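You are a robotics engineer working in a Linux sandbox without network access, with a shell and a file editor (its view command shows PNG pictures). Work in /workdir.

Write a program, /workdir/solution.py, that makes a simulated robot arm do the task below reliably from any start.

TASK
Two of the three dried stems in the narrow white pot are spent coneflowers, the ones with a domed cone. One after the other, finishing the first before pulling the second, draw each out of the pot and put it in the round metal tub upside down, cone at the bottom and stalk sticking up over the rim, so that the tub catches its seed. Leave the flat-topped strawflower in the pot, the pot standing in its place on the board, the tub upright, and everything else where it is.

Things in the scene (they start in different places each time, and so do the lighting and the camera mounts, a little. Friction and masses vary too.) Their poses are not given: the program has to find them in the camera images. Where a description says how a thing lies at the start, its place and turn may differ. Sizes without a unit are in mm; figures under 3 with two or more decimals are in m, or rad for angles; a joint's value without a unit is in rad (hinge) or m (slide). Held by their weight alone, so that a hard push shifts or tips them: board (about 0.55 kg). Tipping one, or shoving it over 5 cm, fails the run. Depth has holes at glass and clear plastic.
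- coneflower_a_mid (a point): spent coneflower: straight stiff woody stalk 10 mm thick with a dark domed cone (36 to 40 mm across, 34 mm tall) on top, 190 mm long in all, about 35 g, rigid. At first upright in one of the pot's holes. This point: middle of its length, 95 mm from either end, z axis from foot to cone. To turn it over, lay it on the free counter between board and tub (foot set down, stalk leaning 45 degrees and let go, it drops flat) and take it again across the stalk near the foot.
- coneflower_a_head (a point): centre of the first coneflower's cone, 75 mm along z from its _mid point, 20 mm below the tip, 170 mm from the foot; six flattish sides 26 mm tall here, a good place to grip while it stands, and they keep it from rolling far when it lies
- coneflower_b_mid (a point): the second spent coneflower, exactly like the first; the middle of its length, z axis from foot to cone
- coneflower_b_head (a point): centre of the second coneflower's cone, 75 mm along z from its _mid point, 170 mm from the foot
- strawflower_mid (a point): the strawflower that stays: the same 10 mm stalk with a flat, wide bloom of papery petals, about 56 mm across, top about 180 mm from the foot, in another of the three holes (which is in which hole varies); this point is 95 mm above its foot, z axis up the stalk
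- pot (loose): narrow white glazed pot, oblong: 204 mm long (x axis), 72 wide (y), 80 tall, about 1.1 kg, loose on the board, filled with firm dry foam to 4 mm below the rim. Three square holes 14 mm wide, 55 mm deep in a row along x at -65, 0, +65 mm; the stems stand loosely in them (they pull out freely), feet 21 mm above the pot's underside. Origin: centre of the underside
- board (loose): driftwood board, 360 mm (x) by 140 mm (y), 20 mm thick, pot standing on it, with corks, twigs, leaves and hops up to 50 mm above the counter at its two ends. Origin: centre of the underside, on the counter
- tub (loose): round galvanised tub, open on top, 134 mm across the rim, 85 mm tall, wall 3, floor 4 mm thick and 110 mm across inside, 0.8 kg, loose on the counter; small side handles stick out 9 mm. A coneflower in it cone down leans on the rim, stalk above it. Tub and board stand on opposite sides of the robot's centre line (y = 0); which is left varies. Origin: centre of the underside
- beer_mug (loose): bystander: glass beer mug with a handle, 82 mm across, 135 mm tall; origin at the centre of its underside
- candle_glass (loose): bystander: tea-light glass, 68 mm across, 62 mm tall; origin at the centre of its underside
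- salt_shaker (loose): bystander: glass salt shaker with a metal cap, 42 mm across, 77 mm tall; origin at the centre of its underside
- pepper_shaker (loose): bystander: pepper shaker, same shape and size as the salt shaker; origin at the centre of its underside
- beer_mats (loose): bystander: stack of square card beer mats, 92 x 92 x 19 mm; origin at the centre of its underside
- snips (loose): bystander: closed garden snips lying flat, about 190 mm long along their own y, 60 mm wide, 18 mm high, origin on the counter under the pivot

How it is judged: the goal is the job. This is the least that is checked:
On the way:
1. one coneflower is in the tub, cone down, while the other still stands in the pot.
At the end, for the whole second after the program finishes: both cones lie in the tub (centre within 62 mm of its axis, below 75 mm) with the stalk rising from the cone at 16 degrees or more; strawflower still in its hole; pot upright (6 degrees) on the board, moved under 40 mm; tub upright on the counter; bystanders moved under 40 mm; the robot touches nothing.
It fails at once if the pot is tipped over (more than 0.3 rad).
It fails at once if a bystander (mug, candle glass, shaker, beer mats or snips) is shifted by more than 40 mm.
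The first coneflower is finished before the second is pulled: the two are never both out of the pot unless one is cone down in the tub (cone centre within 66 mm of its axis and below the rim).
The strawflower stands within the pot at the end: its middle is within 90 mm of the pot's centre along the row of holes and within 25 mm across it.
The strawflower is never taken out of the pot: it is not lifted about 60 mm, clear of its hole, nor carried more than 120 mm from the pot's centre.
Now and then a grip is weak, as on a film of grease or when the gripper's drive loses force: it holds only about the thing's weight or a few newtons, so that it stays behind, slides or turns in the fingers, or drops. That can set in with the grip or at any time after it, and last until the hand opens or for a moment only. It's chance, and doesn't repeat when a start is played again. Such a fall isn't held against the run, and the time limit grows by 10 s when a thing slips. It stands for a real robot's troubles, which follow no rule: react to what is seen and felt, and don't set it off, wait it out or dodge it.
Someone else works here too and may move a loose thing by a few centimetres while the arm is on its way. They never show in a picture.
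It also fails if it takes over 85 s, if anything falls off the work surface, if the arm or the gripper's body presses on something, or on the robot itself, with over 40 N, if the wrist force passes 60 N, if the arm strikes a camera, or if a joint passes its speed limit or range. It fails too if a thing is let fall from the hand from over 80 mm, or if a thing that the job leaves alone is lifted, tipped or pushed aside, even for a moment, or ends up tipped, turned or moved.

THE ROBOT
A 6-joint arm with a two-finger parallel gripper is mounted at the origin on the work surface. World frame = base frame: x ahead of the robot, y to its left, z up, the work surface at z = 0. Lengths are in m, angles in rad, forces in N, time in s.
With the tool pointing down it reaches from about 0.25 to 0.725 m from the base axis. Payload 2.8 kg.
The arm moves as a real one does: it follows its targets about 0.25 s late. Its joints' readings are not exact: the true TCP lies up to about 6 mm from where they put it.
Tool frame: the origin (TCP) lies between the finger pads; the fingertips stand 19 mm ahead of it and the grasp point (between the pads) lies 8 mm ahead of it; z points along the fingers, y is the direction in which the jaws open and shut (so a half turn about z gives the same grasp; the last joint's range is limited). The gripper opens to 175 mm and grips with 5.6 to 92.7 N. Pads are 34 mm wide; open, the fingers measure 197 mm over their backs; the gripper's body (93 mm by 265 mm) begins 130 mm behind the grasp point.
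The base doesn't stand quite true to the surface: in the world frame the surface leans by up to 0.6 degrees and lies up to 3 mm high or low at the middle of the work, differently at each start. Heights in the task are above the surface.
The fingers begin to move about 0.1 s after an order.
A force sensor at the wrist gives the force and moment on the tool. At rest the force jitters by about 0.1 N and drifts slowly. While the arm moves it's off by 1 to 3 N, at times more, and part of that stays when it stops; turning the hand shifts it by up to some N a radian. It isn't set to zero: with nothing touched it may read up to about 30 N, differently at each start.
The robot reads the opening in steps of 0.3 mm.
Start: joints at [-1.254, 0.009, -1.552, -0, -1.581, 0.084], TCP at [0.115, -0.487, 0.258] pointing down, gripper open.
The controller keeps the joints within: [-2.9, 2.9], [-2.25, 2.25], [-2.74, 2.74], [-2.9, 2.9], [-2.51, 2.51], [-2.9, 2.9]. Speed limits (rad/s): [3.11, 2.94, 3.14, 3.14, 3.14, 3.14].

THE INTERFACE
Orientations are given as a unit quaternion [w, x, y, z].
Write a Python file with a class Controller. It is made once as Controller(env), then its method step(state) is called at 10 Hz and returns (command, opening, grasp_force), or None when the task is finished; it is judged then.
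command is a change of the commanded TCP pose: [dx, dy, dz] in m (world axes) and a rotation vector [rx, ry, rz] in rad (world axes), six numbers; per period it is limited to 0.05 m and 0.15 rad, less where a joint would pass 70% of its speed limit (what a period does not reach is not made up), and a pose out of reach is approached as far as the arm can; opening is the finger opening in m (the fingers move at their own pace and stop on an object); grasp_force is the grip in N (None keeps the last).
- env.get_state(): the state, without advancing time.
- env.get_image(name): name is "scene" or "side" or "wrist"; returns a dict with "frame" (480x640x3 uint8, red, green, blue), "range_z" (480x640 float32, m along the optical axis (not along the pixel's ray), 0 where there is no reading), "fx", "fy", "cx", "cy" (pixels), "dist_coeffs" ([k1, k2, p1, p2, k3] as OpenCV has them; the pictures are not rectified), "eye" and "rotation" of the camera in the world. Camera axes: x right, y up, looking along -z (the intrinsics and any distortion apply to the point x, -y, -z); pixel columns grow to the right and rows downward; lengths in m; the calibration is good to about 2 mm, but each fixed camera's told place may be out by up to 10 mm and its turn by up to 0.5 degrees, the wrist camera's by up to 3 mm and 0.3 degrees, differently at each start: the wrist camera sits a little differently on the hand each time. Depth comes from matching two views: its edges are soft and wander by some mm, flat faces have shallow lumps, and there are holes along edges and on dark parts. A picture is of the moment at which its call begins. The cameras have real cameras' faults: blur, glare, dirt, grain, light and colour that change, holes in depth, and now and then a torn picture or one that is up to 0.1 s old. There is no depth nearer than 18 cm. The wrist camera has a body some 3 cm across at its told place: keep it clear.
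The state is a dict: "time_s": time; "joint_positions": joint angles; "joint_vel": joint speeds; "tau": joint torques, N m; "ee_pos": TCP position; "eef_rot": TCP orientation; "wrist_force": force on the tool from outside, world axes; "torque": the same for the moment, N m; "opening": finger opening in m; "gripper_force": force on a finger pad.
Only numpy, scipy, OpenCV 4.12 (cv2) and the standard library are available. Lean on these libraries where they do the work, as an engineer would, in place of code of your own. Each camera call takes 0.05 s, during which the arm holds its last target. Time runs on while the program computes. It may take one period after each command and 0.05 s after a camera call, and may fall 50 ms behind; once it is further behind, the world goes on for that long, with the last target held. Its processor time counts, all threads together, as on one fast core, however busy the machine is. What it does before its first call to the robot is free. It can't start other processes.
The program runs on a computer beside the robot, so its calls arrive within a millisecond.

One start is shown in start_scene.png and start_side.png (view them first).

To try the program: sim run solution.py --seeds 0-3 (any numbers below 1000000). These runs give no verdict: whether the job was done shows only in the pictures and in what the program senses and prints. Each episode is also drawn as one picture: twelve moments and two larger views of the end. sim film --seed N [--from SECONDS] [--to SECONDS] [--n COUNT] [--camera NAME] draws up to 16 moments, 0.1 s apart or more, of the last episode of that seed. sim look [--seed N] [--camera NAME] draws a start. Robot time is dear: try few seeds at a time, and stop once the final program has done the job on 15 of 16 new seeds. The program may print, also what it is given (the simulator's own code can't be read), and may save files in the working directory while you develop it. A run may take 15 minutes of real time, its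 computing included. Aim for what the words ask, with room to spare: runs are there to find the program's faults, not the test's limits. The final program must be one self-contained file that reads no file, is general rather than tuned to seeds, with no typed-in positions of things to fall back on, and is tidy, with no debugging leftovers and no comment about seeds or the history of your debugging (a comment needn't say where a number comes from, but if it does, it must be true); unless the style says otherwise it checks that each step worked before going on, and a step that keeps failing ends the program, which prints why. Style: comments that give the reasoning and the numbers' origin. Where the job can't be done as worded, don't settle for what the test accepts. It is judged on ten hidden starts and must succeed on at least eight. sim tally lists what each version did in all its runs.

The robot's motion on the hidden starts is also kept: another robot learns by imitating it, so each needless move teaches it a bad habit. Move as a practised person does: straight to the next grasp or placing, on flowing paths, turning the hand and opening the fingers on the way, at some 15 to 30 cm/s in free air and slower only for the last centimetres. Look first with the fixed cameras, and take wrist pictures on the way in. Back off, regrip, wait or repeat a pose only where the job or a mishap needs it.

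View /workdir/start_scene.png

View /workdir/start_side.png

```bash
cd /workdir; ls -la; sim --help; sim run --help; sim look --help; sim film --help; nproc; python3 -V; python3 -c "import matplotlib; print('mpl')"
```

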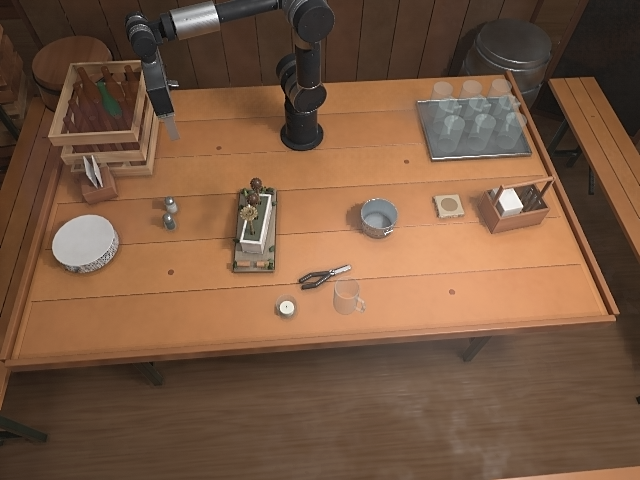

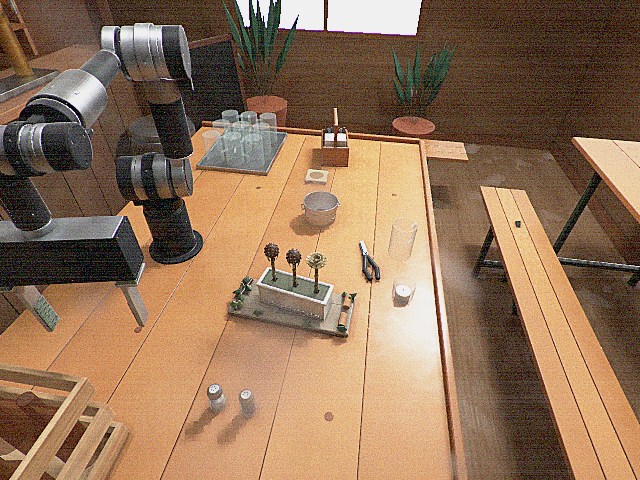

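```text
total 1100
drwxr-xr-x  3 agent agent   4096 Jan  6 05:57 .
drwxr-xr-x 23 root  root    4096 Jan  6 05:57 ..
drwxr-xr-x  2 agent agent   4096 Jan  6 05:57 pics
-rw-r--r--  1 agent agent 361820 Jan  1  1970 start_scene.png
-rw-r--r--  1 agent agent 747709 Jan  1  1970 start_side.png
usage: sim [-h] {run,look,film,tally} ...

positional arguments:
  {run,look,film,tally}

options:
  -h, --help            show this help message and exit
usage: sim run [-h] [--seeds SEEDS] [--film] program

positional arguments:
  program

options:
  -h, --help     show this help message and exit
  --seeds SEEDS
  --film
usage: sim look [-h] [--seed SEED] [--camera CAMERA]

options:
  -h, --help       show this help message and exit
  --seed SEED
  --camera CAMERA
usage: sim film [-h] [--seed SEED] [--from START] [--to STOP] [--n N]
                [--camera CAMERA]

options:
  -h, --help       show this help message and exit
  --seed SEED
  --from START
  --to STOP
  --n N
  --camera CAMERA
4
Python 3.13.15
Traceback (most recent call last):
  File "<string>", line 1, in <module>
    import matplotlib; print('mpl')
    ^^^^^^^^^^^^^^^^^
ModuleNotFoundError: No module named 'matplotlib'
```

```bash
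cd /workdir; mkdir -p dev data; cat > dev/probe.py <<'E'
import numpy as np, pickle, time
from scipy.spatial.transform import Rotation as R
class Controller:
    def __init__(s, env):
        s.env=env; s.k=0; s.log=[]; s.im=[]
        s.tag=str(int(time.time()*1000)%10**9)
    def grab(s):
        s.im.append((s.env.get_state(),{n:s.env.get_image(n) for n in ("scene","side","wrist")}))
    def step(s, st):
        k=s.k; s.k+=1
        if k==0: s.grab(); print(st)
        c=np.zeros(6)
        if k<10: c[2]=0.015
        elif k<30: c[:3]=[0.016,0.02,0]; c[5]=0.04
        elif k<38: pass
        elif k==38: s.grab()
        elif k<52: c[3]=-0.06; c[2]=-0.006
        elif k<60: pass
        elif k==60: s.grab()
        elif k<70: c[4]=-0.05;c[5]=0.03
        elif k<78: pass
        else:
            s.grab()
            pickle.dump((s.log,s.im),open('/workdir/data/probe.pkl','wb')); return None
        s.log.append((st,c))
        return c,(0.175 if k<40 else 0.04),20
E
sim run dev/probe.py --seeds 0; ls pics data; for s in 1 2 3 4 5 6; do sim look --seed $s --camera scene; done
```

```text
seed 0: ran (9.7 s)
  peaks (forces smoothed over 0.04 s; joint_speed as a share of its limit): {'wrist_N': 2.92, 'joint_speed': 0.22}
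  printed:
    {'time_s': 0.0, 'joint_positions': array([-1.25442439e+00,  8.90651232e-03, -1.55295251e+00,  1.21509458e-04,
           -1.58089782e+00,  8.35340621e-02]), 'joint_vel': array([ 1.84835095e-03, -9.11575758e-04, -3.76431112e-03, -1.41506416e-03,
           -2.55037560e-03, -4.04462677e-05]), 'tau': array([-1.68572695e-02, -3.34339299e+01,  2.56547513e+01, -1.26992798e+00,
           -3.18852910e-02,  2.45499336e-02]), 'ee_pos': array([ 0.11527931, -0.48621309,  0.2569367 ]), 'eef_rot': array([-3.72281286e-04,  7.84455367e-01, -6.20185000e-01, -4.51583827e-04]), 'wrist_force': array([  5.66050886,  11.07357685, -18.56062105]), 'torque': array([ 0.37980563, -0.01687114,  0.10676605]), 'gripper_force': 0.0, 'opening': 0.175016}
seed 0 drawn, picture: /workdir/pics/film_1_0.png
1 run
data:
probe.pkl

pics:
film_1_0.png
picture: /workdir/pics/look_1.png
picture: /workdir/pics/look_2.png
picture: /workdir/pics/look_3.png
picture: /workdir/pics/look_4.png
picture: /workdir/pics/look_5.png
picture: /workdir/pics/look_6.png
```

```bash
cd /workdir; cat > dev/v1.py <<'E'
import pickle,numpy as np,cv2
np.set_printoptions(precision=4,suppress=True,linewidth=160)
log,ims=pickle.load(open('data/probe.pkl','rb'))
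from scipy.spatial.transform import Rotation as R
def rot(q): return R.from_quat(q,scalar_first=True).as_matrix()
for n,im in ims[0][1].items(): print(n,{k:v for k,v in im.items() if k not in('frame','range_z')})
rows=[]
for st,d in ims:
    w=d['wrist'];Rt=rot(st['eef_rot']); Rc=np.array(w['rotation']); 
    if Rc.size==4:Rc=rot(Rc)
    print(Rt.T@(w['eye']-st['ee_pos']),'\n',Rt.T@Rc)
    z=w['range_z']; rows.append(np.hstack([w['frame'][...,::-1],cv2.applyColorMap(np.clip(z*300,0,255).astype('u1'),cv2.COLORMAP_TURBO)]))
cv2.imwrite('data/w.png',np.vstack(rows))
rows=[]
for n in('scene','side'):
    w=ims[0][1][n];z=w['range_z']; rows.append(np.hstack([w['frame'][...,::-1],cv2.applyColorMap(np.clip((z-.5)*200,0,255).astype('u1'),cv2.COLORMAP_TURBO)]))
cv2.imwrite('data/f.png',np.vstack(rows))
cv2.imwrite('data/looks.png',np.vstack([np.hstack([cv2.imread(f'pics/look_{i+j}.png') for j in(0,1)]) for i in(1,3,5)]))
for st,c in log[::2]: print(round(st['time_s'],2),st['joint_positions'],st['ee_pos'],st['opening'],st['wrist_force'])
E
python3 dev/v1.py
```

View /workdir/data/w.png

View /workdir/data/f.png

View /workdir/data/looks.png

View /workdir/pics/film_1_0.png

```text
scene {'fx': 486.76, 'fy': 486.76, 'cx': 316.42, 'cy': 217.2, 'dist_coeffs': array([0., 0., 0., 0., 0.]), 'eye': array([ 1.4669, -0.0991,  1.5456]), 'rotation': array([0.7017, 0.2241, 0.1968, 0.6471])}
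side {'fx': 366.73, 'fy': 366.79, 'cx': 320.78, 'cy': 231.74, 'dist_coeffs': array([-0.0328,  0.0366, -0.0002,  0.    , -0.0126]), 'eye': array([ 0.6465, -0.8763,  0.881 ]), 'rotation': array([0.9034, 0.4229, 0.0361, 0.0613])}
wrist {'fx': 435.43, 'fy': 434.31, 'cx': 311.25, 'cy': 242.26, 'dist_coeffs': array([-0.0527,  0.0588,  0.0007,  0.0004, -0.0192]), 'eye': array([ 0.1194, -0.5668,  0.4809]), 'rotation': array([-0.1159,  0.0127, -0.1106,  0.987 ])}
[ 0.0791  0.0146 -0.2241] 
 [[ 0.0009  0.9755  0.2201]
 [ 1.     -0.001   0.0003]
 [ 0.0006  0.2201 -0.9755]]
[ 0.0791  0.0143 -0.224 ] 
 [[ 0.0014  0.9755  0.22  ]
 [ 1.     -0.0015  0.0002]
 [ 0.0006  0.22   -0.9755]]
[ 0.079   0.0144 -0.2241] 
 [[ 0.0014  0.9755  0.22  ]
 [ 1.     -0.0014 -0.0001]
 [ 0.0002  0.22   -0.9755]]
[ 0.0791  0.0147 -0.2242] 
 [[ 0.0007  0.9756  0.2197]
 [ 1.     -0.0009  0.0008]
 [ 0.0009  0.2197 -0.9756]]
0.0 [-1.2544  0.0089 -1.553   0.0001 -1.5809  0.0835] [ 0.1153 -0.4862  0.2569] 0.175016 [  5.6605  11.0736 -18.5606]
0.35 [-1.2544  0.0089 -1.5471  0.0001 -1.5875  0.0836] [ 0.1152 -0.4859  0.2598] 0.175016 [  5.6203  12.7708 -19.4219]
0.55 [-1.2544  0.009  -1.4963  0.0001 -1.6331  0.0836] [ 0.1155 -0.4868  0.2849] 0.175016 [  5.4569  11.6933 -20.1004]
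0.75 [-1.2544  0.0164 -1.43    0.0001 -1.6909  0.0836] [ 0.1156 -0.4871  0.3139] 0.175016 [  3.6267   9.925  -17.897 ]
0.95 [-1.2544  0.0294 -1.356   0.0001 -1.7518  0.0837] [ 0.1156 -0.487   0.3437] 0.175016 [  4.9834  10.0684 -19.589 ]
1.15 [-1.2544  0.048  -1.2748  0.0001 -1.8144  0.0836] [ 0.1155 -0.4869  0.3737] 0.175016 [  6.3047  11.273  -18.6941]
1.35 [-1.2459  0.0606 -1.2097  0.0001 -1.8683  0.0843] [ 0.1186 -0.483   0.3985] 0.175016 [  3.4463  10.3239 -19.2449]
1.55 [-1.1768  0.0081 -1.2475  0.0001 -1.8854  0.0939] [ 0.1434 -0.4537  0.4061] 0.175016 [  4.6977  12.0146 -17.734 ]
1.75 [-1.0801 -0.0629 -1.3119  0.0001 -1.8907  0.1138] [ 0.1745 -0.4152  0.4085] 0.175016 [  4.6844  12.3803 -18.793 ]
1.95 [-0.9705 -0.1239 -1.3678  0.0001 -1.8955  0.1439] [ 0.2065 -0.3755  0.4089] 0.175016 [  6.6637  10.9028 -19.3854]
2.15 [-0.8515 -0.1704 -1.4091  0.0001 -1.9004  0.183 ] [ 0.2385 -0.3356  0.4089] 0.175016 [  3.0513  12.1948 -19.3942]
2.35 [-0.7256 -0.2006 -1.4353  0.0001 -1.9044  0.2288] [ 0.2705 -0.2957  0.4089] 0.175016 [  3.8595  11.4838 -19.308 ]
2.55 [-0.5964 -0.2135 -1.4462  0.0001 -1.9062  0.2777] [ 0.3024 -0.2557  0.4088] 0.175016 [  2.8718  11.0418 -18.591 ]
2.75 [-0.4682 -0.2121 -1.4454  0.0001 -1.9063  0.3258] [ 0.3329 -0.2151  0.4087] 0.175016 [  4.1172  12.76   -20.7534]
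2.95 [-0.3447 -0.1902 -1.4264  0.0001 -1.9063  0.369 ] [ 0.3634 -0.1748  0.4088] 0.175016 [  3.7164  10.8695 -17.6717]
3.15 [-0.2294 -0.1504 -1.3915  0.0001 -1.9027  0.4041] [ 0.3947 -0.135   0.4089] 0.175016 [  2.7697  10.7773 -18.8717]
3.35 [-0.1352 -0.1027 -1.3491  0.0001 -1.8981  0.4269] [ 0.4227 -0.0996  0.4085] 0.175016 [  2.5853  10.3256 -18.3972]
3.55 [-0.1084 -0.086  -1.3348  0.0001 -1.8942  0.4341] [ 0.432 -0.089  0.408] 0.175016 [  2.3684  10.1733 -19.0867]
3.75 [-0.1046 -0.0823 -1.3315  0.0001 -1.8926  0.4357] [ 0.4342 -0.0875  0.4079] 0.175016 [  1.8609  10.3295 -18.7923]
3.95 [-0.103  -0.0809 -1.3307  0.0001 -1.8919  0.4361] [ 0.4349 -0.0869  0.4077] 0.175016 [  1.805   10.4224 -18.7766]
4.3 [-0.1018 -0.0803 -1.3304  0.     -1.8914  0.4366] [ 0.4354 -0.0864  0.4075] 0.175016 [  1.5011  10.1201 -18.5178]
4.5 [-0.0568 -0.0901 -1.3596 -0.0565 -1.8711  0.4683] [ 0.4365 -0.0875  0.4013] 0.15929600000000002 [  2.0673   9.9873 -19.2966]
4.7 [ 0.036  -0.1142 -1.4247 -0.1633 -1.838   0.5337] [ 0.4359 -0.0863  0.3905] 0.11004000000000001 [  1.4761   8.8282 -18.7731]
4.9 [ 0.1349 -0.1305 -1.4962 -0.2794 -1.81    0.6127] [ 0.4357 -0.0859  0.3786] 0.059474000000000006 [  2.532    9.2013 -18.9471]
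5.1 [ 0.229  -0.135  -1.5671 -0.3917 -1.7917  0.6972] [ 0.4356 -0.0858  0.3666] 0.040348 [  0.7371  10.1209 -21.6381]
5.3 [ 0.3144 -0.1307 -1.6347 -0.4966 -1.7833  0.7839] [ 0.4353 -0.0859  0.3564] 0.040086000000000004 [  2.4907   8.7629 -20.5896]
5.5 [ 0.3898 -0.1083 -1.6978 -0.5925 -1.7822  0.8707] [ 0.4358 -0.0858  0.3443] 0.040086000000000004 [  0.7205   8.3627 -20.4249]
5.7 [ 0.4481 -0.0771 -1.749  -0.6673 -1.7828  0.9438] [ 0.4373 -0.0845  0.3323] 0.040086000000000004 [  2.0436   9.3689 -21.6944]
5.9 [ 0.4638 -0.0671 -1.7647 -0.6925 -1.7885  0.968 ] [ 0.4363 -0.0858  0.3304] 0.040086000000000004 [  1.9491   8.3016 -20.9904]
6.1 [ 0.466  -0.0656 -1.7683 -0.6977 -1.7902  0.9729] [ 0.4357 -0.0866  0.3301] 0.040086000000000004 [  1.9693   9.0646 -21.1695]
6.3 [ 0.4669 -0.0648 -1.7694 -0.6986 -1.7908  0.9739] [ 0.4355 -0.0867  0.3298] 0.040086000000000004 [  1.7109   8.6382 -21.3434]
6.65 [ 0.4677 -0.0644 -1.7702 -0.6991 -1.7911  0.9743] [ 0.4353 -0.0866  0.3295] 0.040086000000000004 [  2.4287   8.7444 -20.6369]
6.85 [ 0.4846 -0.1101 -1.8213 -0.7171 -1.7609  0.9955] [ 0.4344 -0.0874  0.3278] 0.040086000000000004 [  3.0923   8.5146 -20.8095]
7.05 [ 0.5207 -0.217  -1.9229 -0.7554 -1.6993  1.0369] [ 0.4338 -0.0875  0.3289] 0.040086000000000004 [  2.1745   7.9599 -20.9878]
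7.25 [ 0.5607 -0.3358 -2.0369 -0.8035 -1.6344  1.0843] [ 0.4337 -0.0878  0.3292] 0.040086000000000004 [  2.0031   8.9569 -22.5406]
7.45 [ 0.6013 -0.46   -2.1546 -0.8587 -1.5735  1.1326] [ 0.4337 -0.088   0.3292] 0.040086000000000004 [  2.094    9.3715 -21.9599]
7.65 [ 0.6367 -0.5748 -2.2594 -0.9102 -1.5255  1.1728] [ 0.4332 -0.0879  0.329 ] 0.040086000000000004 [  1.4243   7.6737 -22.8276]
7.85 [ 0.6469 -0.6086 -2.2899 -0.9276 -1.5079  1.186 ] [ 0.4346 -0.0869  0.3293] 0.040086000000000004 [  3.0968   8.1978 -22.2354]
8.05 [ 0.6481 -0.6138 -2.2956 -0.9311 -1.5036  1.1887] [ 0.4353 -0.0868  0.3292] 0.040086000000000004 [  2.9235   8.3017 -22.5929]
```

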